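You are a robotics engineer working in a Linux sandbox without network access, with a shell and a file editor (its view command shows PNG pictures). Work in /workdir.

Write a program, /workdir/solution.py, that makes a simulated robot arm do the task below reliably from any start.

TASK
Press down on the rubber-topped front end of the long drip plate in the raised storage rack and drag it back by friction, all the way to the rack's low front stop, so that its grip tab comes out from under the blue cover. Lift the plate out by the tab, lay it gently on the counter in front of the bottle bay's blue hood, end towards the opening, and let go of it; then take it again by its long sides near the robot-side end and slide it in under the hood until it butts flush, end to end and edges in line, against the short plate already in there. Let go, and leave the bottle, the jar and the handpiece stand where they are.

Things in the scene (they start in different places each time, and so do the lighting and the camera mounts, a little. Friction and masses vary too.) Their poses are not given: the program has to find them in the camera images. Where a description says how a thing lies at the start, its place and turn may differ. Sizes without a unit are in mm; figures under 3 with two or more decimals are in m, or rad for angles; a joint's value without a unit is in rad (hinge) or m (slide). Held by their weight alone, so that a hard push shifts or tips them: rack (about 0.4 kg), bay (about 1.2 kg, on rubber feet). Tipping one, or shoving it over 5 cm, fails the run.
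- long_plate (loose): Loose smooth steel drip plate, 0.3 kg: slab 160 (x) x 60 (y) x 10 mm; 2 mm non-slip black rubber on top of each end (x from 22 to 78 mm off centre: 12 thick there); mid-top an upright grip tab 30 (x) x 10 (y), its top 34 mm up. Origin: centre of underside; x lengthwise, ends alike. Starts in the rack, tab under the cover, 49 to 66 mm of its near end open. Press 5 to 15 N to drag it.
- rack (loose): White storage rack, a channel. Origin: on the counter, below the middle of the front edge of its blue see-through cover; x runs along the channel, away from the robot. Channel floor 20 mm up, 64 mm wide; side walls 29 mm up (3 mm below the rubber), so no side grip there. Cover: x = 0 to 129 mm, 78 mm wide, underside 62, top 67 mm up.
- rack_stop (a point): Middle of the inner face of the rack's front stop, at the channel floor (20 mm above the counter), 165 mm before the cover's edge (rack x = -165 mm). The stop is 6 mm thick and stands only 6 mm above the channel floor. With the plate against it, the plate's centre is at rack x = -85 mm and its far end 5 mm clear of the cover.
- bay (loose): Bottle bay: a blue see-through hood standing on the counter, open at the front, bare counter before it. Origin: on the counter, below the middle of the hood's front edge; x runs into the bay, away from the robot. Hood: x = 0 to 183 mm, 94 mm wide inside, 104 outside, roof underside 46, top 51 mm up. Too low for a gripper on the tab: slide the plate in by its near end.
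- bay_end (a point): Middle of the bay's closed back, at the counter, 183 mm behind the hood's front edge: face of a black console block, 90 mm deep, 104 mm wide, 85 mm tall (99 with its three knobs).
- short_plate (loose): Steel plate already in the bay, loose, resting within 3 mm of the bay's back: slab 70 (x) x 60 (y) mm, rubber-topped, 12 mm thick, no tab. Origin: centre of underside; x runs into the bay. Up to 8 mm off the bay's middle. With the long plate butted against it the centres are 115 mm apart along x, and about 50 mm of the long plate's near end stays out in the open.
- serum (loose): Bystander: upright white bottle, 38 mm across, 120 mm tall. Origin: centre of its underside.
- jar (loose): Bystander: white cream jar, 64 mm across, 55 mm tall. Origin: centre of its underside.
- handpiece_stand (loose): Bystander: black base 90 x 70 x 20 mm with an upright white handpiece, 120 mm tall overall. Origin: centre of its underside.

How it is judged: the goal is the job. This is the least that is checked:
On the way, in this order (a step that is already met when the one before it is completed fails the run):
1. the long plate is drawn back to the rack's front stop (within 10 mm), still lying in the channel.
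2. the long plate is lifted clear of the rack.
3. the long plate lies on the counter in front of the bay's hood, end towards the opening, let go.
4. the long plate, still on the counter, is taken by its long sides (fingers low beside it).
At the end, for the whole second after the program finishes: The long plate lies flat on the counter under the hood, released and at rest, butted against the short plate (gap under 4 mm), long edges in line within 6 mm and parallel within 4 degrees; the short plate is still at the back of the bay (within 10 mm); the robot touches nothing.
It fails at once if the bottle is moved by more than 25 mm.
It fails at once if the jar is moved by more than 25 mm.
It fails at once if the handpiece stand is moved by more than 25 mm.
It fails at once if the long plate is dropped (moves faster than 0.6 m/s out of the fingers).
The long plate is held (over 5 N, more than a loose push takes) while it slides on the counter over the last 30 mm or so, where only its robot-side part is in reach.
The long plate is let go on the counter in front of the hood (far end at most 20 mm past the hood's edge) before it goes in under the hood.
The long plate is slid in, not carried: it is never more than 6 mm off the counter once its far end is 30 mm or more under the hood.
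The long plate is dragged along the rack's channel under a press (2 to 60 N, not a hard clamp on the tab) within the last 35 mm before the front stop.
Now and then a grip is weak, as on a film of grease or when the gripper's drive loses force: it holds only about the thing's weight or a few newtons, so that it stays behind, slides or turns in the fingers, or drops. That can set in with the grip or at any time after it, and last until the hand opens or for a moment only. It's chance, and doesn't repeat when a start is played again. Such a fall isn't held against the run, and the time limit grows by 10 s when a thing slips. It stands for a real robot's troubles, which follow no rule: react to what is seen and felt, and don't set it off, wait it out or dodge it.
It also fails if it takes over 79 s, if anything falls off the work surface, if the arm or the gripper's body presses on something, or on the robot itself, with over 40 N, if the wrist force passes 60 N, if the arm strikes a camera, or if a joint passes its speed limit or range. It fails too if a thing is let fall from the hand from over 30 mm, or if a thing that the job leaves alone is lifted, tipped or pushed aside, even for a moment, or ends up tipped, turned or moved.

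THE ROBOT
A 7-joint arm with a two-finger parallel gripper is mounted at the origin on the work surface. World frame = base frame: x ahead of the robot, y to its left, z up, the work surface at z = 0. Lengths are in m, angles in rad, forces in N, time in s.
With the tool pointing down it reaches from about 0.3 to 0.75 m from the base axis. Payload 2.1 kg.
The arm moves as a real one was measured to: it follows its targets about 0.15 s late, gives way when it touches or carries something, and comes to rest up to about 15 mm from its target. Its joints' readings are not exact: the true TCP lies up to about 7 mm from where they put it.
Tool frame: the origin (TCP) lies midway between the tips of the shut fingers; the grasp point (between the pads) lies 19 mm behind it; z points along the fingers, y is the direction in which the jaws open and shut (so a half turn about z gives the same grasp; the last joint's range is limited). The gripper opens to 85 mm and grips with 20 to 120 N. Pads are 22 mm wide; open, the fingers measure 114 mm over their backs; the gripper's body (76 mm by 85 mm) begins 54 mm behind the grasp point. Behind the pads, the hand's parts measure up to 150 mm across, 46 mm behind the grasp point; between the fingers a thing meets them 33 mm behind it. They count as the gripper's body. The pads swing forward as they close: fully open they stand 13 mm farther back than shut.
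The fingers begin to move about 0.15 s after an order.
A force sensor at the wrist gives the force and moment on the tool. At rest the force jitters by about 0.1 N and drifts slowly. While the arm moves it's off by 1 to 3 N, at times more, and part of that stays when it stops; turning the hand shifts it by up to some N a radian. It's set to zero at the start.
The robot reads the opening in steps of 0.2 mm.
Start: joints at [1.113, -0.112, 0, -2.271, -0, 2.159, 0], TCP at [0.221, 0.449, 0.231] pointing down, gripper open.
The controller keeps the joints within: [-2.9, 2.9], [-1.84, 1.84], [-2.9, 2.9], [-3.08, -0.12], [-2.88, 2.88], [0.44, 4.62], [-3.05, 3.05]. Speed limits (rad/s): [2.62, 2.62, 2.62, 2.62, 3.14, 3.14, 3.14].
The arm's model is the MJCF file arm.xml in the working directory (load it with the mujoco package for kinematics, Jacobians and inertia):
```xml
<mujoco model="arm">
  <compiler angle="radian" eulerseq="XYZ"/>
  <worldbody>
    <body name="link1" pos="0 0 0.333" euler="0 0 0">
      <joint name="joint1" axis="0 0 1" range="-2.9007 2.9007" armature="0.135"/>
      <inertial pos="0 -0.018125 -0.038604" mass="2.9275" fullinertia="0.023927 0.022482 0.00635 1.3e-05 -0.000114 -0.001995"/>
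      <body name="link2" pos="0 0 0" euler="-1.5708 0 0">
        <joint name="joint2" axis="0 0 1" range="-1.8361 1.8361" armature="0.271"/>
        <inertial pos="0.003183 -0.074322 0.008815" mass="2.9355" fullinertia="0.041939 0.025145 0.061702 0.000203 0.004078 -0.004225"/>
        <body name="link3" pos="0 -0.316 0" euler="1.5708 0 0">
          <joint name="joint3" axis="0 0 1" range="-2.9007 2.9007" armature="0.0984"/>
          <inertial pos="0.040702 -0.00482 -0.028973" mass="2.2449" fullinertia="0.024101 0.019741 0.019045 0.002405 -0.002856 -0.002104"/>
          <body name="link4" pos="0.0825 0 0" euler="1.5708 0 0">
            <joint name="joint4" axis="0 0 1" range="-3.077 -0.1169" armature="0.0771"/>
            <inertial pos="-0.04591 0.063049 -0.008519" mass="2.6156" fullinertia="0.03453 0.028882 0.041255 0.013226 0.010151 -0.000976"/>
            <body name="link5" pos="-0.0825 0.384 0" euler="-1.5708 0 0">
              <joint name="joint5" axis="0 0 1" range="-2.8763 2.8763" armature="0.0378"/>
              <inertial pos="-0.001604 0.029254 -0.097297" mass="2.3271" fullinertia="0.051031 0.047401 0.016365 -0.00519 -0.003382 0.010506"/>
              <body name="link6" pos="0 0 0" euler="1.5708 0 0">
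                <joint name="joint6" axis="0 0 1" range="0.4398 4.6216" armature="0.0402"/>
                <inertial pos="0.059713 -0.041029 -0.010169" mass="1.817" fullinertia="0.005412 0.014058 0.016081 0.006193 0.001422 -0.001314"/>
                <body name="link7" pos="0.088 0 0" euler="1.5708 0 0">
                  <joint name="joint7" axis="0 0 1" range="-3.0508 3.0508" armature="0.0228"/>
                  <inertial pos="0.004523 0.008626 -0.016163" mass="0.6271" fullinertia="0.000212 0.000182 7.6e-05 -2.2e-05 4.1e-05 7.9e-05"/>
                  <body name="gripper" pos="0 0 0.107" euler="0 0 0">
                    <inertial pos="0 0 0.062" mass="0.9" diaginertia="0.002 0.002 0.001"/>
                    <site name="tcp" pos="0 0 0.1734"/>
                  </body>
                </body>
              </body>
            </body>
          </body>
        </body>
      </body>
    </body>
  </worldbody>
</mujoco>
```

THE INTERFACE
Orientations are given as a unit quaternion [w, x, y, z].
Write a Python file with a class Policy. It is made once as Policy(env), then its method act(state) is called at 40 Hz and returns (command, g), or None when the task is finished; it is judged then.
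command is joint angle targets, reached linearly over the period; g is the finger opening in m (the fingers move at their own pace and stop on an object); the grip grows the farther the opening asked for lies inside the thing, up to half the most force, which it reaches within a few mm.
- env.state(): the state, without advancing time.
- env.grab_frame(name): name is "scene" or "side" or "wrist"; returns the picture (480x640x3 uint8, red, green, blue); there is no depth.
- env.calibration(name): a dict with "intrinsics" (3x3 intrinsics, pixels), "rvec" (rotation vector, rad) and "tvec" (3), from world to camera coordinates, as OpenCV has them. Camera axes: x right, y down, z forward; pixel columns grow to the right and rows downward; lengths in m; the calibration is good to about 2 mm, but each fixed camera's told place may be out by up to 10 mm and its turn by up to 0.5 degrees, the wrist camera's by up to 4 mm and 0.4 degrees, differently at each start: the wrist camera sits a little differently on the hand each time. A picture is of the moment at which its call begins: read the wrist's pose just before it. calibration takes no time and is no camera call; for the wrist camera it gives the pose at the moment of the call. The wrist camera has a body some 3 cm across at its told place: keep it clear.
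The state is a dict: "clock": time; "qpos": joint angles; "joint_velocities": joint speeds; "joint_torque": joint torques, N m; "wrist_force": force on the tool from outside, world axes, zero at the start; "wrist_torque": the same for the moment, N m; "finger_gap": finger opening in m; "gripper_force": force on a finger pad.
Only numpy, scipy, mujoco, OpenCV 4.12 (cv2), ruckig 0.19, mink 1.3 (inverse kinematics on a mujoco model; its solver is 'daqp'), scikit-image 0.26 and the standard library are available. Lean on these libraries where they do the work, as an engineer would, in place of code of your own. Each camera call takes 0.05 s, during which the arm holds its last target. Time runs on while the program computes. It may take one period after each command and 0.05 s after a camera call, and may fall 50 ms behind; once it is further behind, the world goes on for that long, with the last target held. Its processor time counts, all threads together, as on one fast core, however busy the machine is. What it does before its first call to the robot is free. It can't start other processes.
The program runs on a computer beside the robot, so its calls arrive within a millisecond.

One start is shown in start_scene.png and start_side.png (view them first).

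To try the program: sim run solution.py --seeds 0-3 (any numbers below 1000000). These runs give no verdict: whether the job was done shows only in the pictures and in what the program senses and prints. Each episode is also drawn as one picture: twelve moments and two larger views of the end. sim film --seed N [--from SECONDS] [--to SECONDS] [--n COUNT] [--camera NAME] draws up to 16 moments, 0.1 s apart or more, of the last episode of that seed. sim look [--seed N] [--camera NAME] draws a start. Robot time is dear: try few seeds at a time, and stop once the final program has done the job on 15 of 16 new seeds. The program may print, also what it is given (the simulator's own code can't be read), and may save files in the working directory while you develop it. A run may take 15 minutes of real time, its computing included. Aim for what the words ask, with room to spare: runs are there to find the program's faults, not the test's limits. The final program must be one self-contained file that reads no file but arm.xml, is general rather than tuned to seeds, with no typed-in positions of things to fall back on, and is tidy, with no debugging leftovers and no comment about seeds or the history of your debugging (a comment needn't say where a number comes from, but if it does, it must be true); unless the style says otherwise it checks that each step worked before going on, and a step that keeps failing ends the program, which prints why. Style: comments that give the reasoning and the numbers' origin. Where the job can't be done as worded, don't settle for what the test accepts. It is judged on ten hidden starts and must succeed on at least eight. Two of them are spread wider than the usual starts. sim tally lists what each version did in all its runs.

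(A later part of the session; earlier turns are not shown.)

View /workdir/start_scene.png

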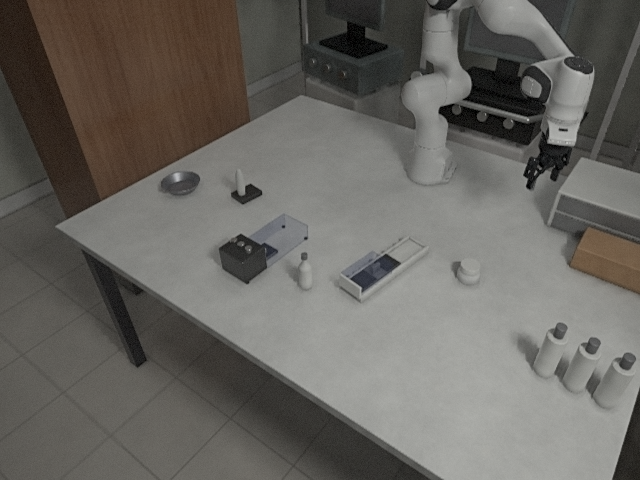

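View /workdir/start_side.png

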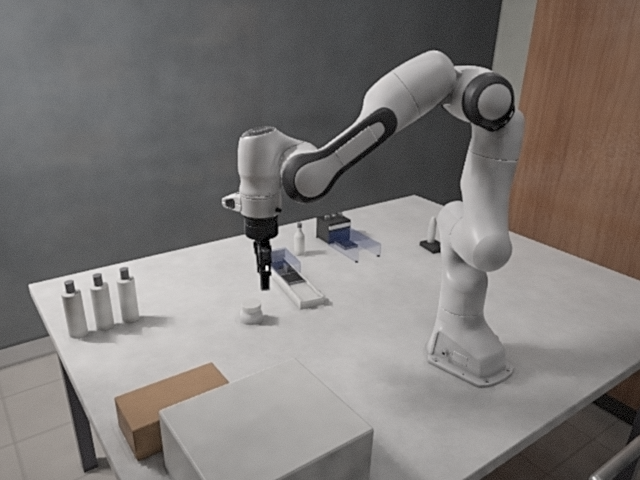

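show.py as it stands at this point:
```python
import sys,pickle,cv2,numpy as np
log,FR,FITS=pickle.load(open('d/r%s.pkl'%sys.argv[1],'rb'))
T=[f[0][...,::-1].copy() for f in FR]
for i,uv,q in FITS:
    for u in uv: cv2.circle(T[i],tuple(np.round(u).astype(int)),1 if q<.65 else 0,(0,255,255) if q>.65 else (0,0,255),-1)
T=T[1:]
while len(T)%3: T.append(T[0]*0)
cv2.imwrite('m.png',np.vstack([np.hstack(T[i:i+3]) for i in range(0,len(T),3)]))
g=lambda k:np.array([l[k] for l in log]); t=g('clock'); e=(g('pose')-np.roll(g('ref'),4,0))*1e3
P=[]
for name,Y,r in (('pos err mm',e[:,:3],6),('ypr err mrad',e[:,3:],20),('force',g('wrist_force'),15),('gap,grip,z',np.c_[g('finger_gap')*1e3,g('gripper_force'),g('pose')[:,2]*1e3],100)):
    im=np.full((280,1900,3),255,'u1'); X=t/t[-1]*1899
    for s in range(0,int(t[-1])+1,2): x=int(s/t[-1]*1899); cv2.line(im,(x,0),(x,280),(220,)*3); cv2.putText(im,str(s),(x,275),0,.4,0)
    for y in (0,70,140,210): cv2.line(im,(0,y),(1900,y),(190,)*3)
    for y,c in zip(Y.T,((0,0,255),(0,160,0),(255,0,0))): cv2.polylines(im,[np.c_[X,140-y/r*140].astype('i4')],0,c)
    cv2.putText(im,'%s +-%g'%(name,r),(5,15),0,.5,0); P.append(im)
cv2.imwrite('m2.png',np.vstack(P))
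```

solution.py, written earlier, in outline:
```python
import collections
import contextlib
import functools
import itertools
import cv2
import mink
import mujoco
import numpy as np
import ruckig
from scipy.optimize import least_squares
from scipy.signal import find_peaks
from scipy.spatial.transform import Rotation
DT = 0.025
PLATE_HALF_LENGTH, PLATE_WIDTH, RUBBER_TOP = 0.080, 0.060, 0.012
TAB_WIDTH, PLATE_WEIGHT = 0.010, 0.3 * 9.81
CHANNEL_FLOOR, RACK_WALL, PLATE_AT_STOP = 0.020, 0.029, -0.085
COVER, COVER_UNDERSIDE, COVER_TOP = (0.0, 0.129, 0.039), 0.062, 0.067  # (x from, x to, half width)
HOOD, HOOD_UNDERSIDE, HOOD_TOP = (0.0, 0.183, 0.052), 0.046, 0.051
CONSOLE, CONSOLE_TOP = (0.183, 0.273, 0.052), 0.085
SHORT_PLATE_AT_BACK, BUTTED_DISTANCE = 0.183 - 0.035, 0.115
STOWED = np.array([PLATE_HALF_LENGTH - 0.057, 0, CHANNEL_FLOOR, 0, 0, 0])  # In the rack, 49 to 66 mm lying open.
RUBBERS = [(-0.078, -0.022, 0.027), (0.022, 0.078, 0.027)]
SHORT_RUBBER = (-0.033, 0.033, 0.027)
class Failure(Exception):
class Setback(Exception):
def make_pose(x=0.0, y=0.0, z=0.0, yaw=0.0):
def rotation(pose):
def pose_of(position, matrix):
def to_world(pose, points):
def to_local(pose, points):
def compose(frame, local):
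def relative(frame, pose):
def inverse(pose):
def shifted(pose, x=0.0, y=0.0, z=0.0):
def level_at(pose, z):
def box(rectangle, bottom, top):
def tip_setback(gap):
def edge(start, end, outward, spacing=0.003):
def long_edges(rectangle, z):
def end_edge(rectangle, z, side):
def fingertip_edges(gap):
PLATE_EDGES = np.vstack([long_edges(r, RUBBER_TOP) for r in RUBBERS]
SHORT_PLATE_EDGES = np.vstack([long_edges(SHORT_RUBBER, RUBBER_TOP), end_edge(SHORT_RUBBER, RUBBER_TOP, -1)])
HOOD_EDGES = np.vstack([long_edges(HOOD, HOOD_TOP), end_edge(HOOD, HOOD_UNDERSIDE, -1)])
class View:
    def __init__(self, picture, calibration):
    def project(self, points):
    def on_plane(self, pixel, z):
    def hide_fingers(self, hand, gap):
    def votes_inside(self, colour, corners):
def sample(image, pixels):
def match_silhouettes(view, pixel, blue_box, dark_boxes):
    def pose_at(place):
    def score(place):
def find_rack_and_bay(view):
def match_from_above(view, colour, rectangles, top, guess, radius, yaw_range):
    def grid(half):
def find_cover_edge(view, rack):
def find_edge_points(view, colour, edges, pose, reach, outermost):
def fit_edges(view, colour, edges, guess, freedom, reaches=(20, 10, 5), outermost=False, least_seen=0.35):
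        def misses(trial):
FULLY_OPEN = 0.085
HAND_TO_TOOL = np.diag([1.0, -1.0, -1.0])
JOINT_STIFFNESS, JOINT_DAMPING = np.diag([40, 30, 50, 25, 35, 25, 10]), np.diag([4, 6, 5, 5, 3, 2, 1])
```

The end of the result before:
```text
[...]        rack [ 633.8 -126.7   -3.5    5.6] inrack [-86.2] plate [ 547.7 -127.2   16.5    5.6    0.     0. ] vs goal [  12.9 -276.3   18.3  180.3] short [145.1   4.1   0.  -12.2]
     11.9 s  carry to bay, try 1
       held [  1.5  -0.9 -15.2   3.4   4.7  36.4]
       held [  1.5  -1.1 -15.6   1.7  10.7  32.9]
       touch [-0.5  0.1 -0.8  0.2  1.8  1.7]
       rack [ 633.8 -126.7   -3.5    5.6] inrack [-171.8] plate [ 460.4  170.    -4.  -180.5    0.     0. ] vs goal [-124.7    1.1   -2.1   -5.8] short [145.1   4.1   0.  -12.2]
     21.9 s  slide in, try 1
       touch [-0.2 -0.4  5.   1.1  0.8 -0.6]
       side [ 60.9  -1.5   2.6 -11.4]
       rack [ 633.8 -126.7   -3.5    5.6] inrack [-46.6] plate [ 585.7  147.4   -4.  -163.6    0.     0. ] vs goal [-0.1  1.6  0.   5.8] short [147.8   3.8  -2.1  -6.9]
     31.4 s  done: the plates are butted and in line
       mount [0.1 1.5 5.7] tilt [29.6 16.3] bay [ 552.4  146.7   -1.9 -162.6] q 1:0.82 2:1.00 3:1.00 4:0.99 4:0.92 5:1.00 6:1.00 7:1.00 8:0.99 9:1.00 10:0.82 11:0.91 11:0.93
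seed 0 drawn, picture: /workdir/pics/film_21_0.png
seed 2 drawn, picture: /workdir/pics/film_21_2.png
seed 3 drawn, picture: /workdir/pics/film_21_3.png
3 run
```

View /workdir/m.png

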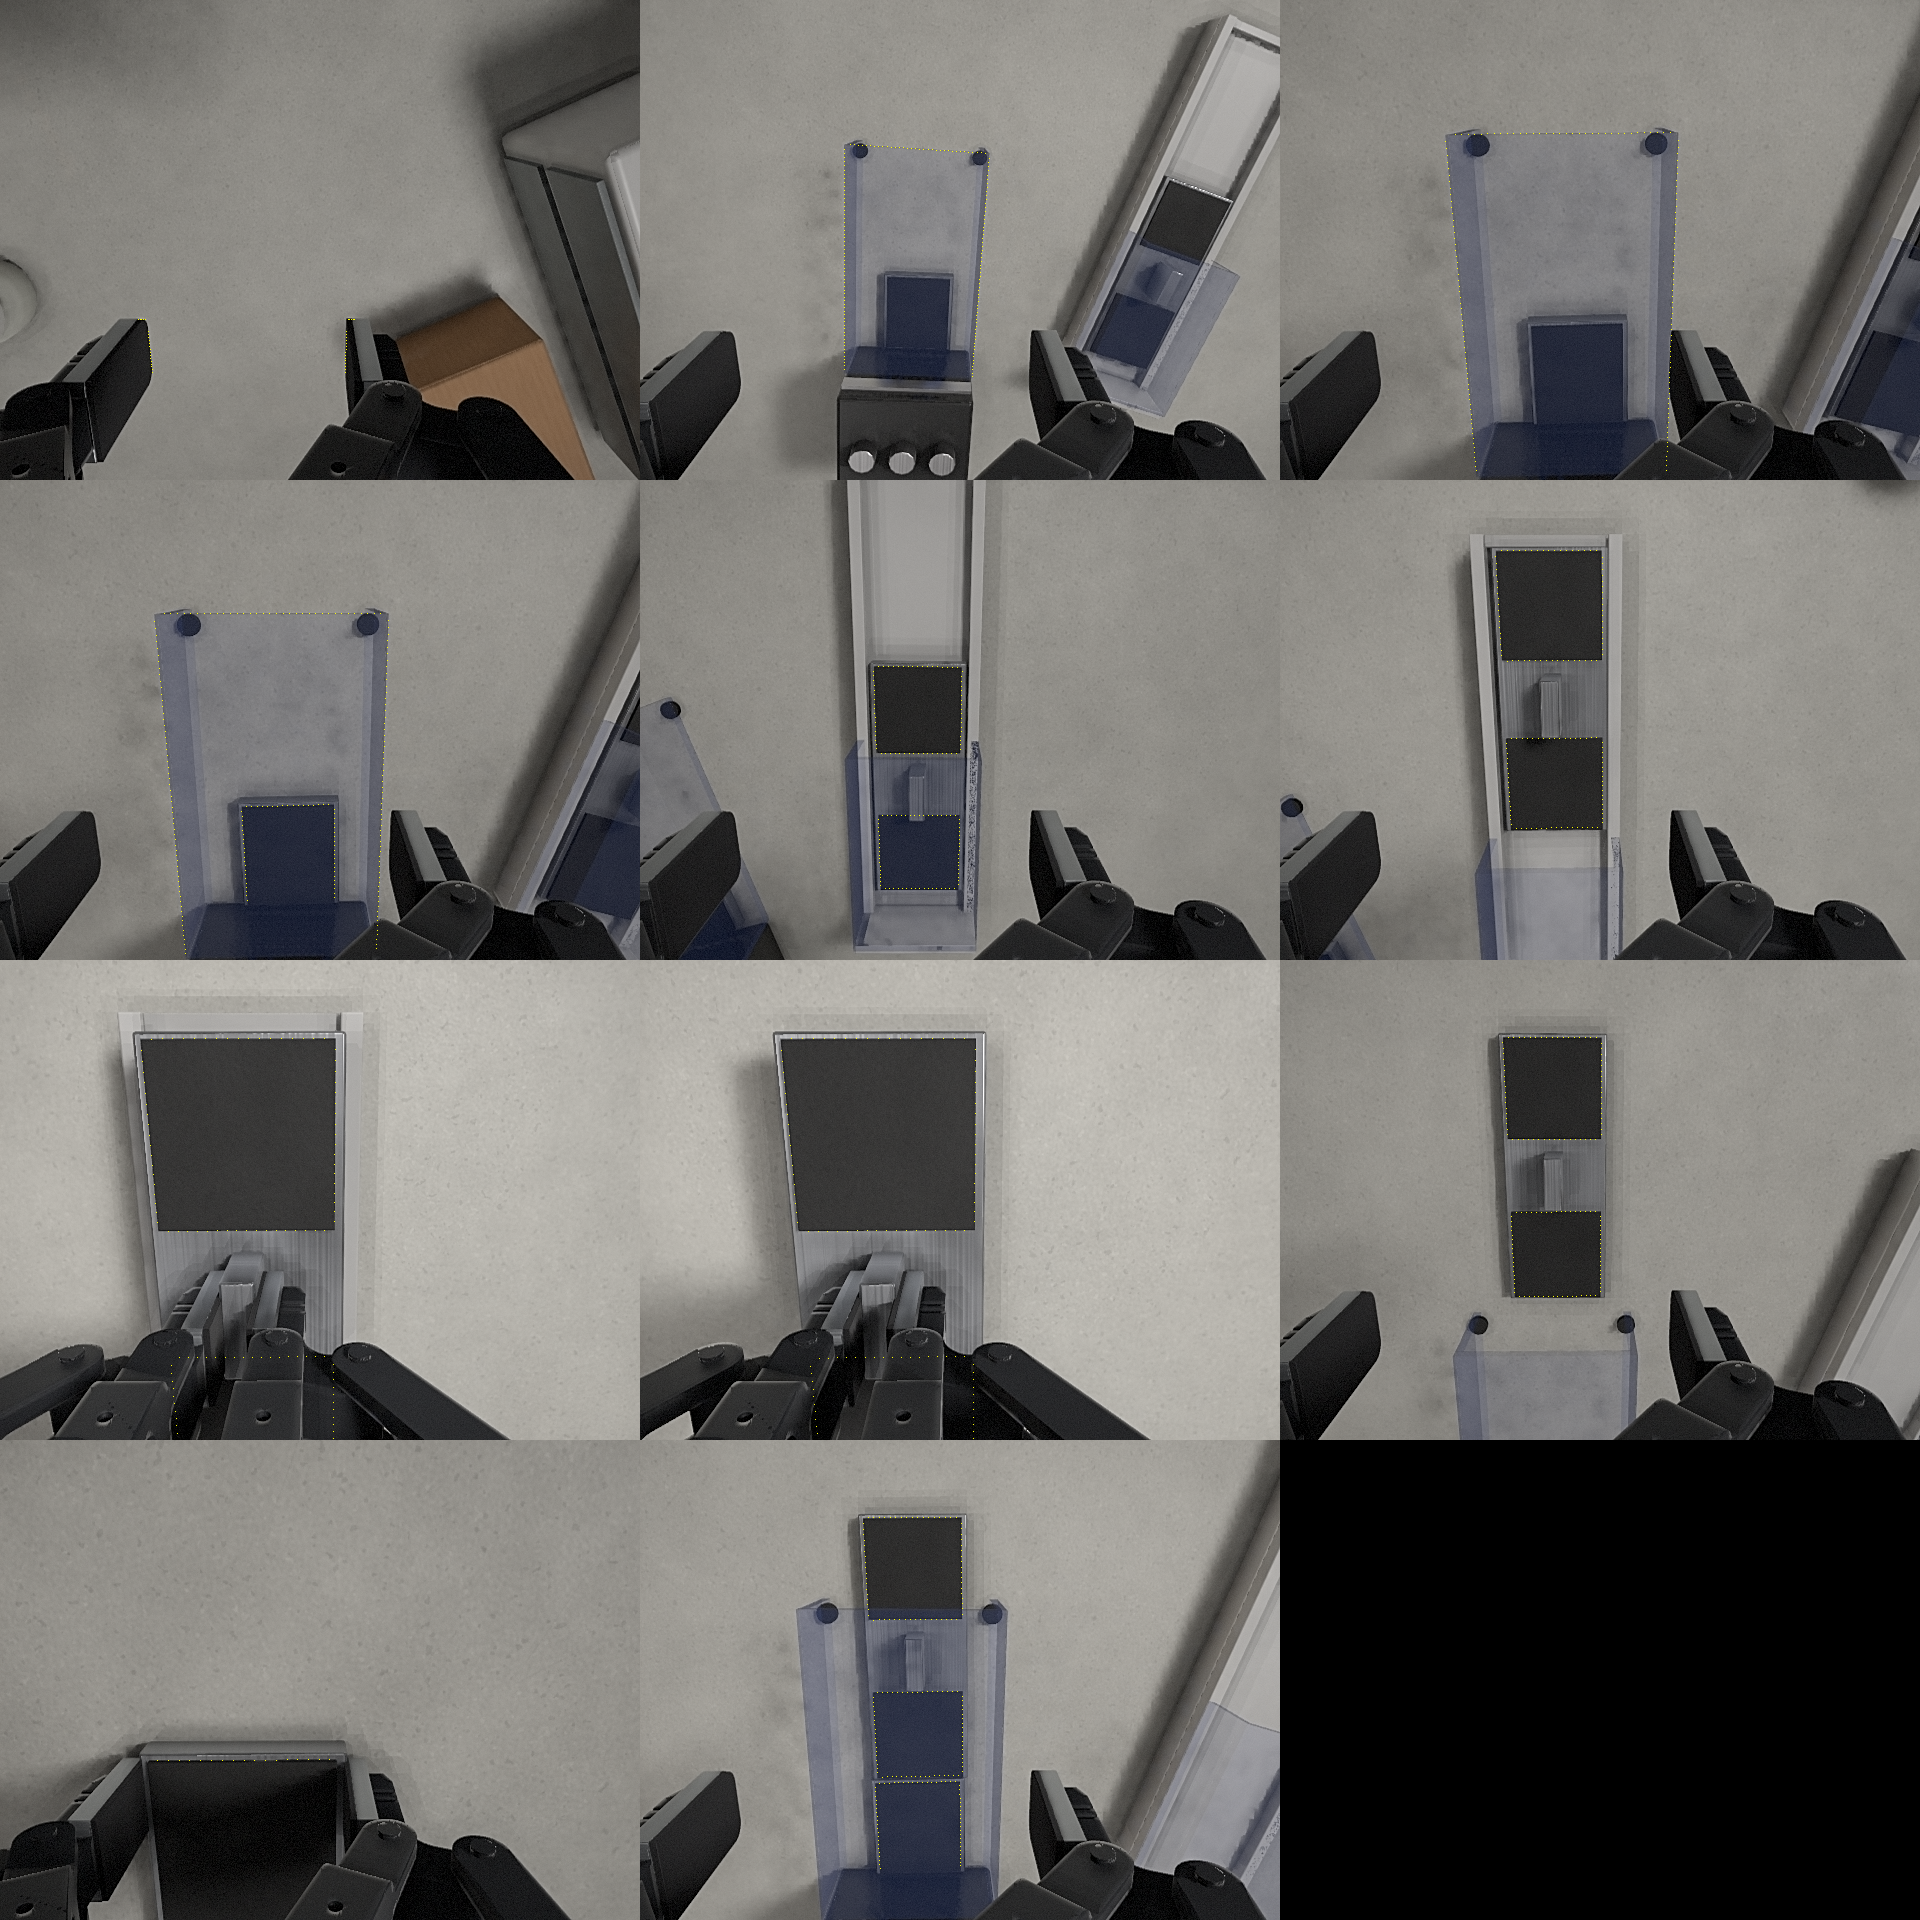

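```bash
cd /workdir; cat > v8.py <<'E'
from solution import *
import pickle,sys
np.set_printoptions(precision=1,suppress=True,linewidth=250)
for id in sys.argv[1:]:
  log,FR,_=pickle.load(open('d/r%s.pkl'%id,'rb'))
  for mode in ('rot','shear'):
    def V(i):
        pic,c,st,h,m=FR[i]; v=View(pic,c); t=FR[5][4]['tilt']; R=rotation(h)
        A=Rotation.from_rotvec(t).as_matrix() if mode=='rot' else np.array([[1,0,t[1]],[0,1,-t[0]],[0,0,1]])
        A=R@A@R.T; v.eye=h[:3]+A@(v.eye-to_world(h,m['mount'])); v.turn=v.turn@np.linalg.inv(A); v.hide_fingers(h,st['finger_gap']); return v,h,m
    print(id,mode,end=' ')
    for i in (5,6,9,11):
        v,h,m=V(i); p,q=fit_edges(v,'dark',PLATE_EDGES,m['plate'] if i>5 else match_from_above(v,'dark',RUBBERS,.012,compose(m['rack'],STOWED),.06,.48),FLAT_FREEDOM); P,U,N,_=find_edge_points(v,'dark',PLATE_EDGES,p,4,False)
        print('%.2f'%np.median(abs(((v.project(to_world(p,P))-U)*N).sum(1))),fit_edges(v,'dark',PLATE_EDGES,p,FULL_FREEDOM,(5,4))[0][[2,4,5]]*1e3,end=' ')
    v,h,m=V(8); print('held',relative(h,fit_edges(v,'dark',PLATE_EDGES,compose(h,-TAB_GRIP),FULL_FREEDOM)[0])*1e3,end=' ')
    v,h,m=V(10); E=end_edge(RUBBERS[0],RUBBER_TOP,-1); E[:,:3]=to_local(SIDE_GRIP,E[:,:3]); print('side',relative(h,fit_edges(v,'dark',E,h,[.005,0,0,.05,0,0])[0])[[0,3]]*1e3)
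E
python v8.py 14981 93963 74148; python show.py 74148; python -c "
import cv2,numpy as np; m=cv2.imread('m.png'); cv2.imwrite('m.png',cv2.resize(m[280:440,80:420],None,fx=4,fy=4,interpolation=0))"
```

View /workdir/m.png

View /workdir/m2.png

```text
14981 rot 0.28 [ 20.1 -33.1  10.3] 0.26 [ 19.6 -35.5  21.3] 0.29 [ -1.  -29.4  22.1] 0.21 [  0.2 -50.5   6.6] held [ -1.9  -0.1 -13.5   0.5 -16.5  20.7] side [ -2.2 -12.6]
14981 shear 0.35 [ 20.3 -31.  -26.7] 0.30 [ 19.7 -33.8 -16.1] 0.26 [ -0.9 -28.  -13.3] 0.26 [  0.3 -48.2 -33.1] held [ -1.9  -0.5 -13.5   0.7 -13.3 -16.6] side [-2.2  4.5]
93963 rot 0.33 [ 19.4 -33.5   8.2] 0.30 [ 19.4 -35.4  11.4] 0.28 [ -1.  -30.8  18.8] 0.22 [  0.2 -34.8  35.2] held [ -1.6  -0.  -13.9  -3.4  -3.7  23.1] side [-3.  -9.9]
93963 shear 0.33 [ 20.  -32.7 -17.8] 0.31 [ 19.4 -33.5 -13.1] 0.29 [ -1.  -29.6  -6.2] 0.24 [  0.3 -34.   21.1] held [ -1.6  -0.3 -13.9  -3.3  -2.1  -2.3] side [-3.   1.8]
74148 rot 0.17 [ 15.6 -13.8   3.1] 0.12 [ 16.1 -11.6   4.3] 0.19 [ -4.6 -22.8  13.1] 0.17 [ -3.  -41.7  29. ] held [  1.5  -1.1 -15.6   1.8  10.7  32.8] side [ -4.1 -11.4]
74148 shear 0.32 [ 16.4 -30.4 -27.7] 0.28 [ 16.1 -28.2 -25.7] 0.29 [ -4.5 -39.8 -15.3] 0.30 [ -3.  -57.2   4.2] held [  1.7  -1.5 -15.6   1.3  -4.2   3. ] side [-4.3  2.2]
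```

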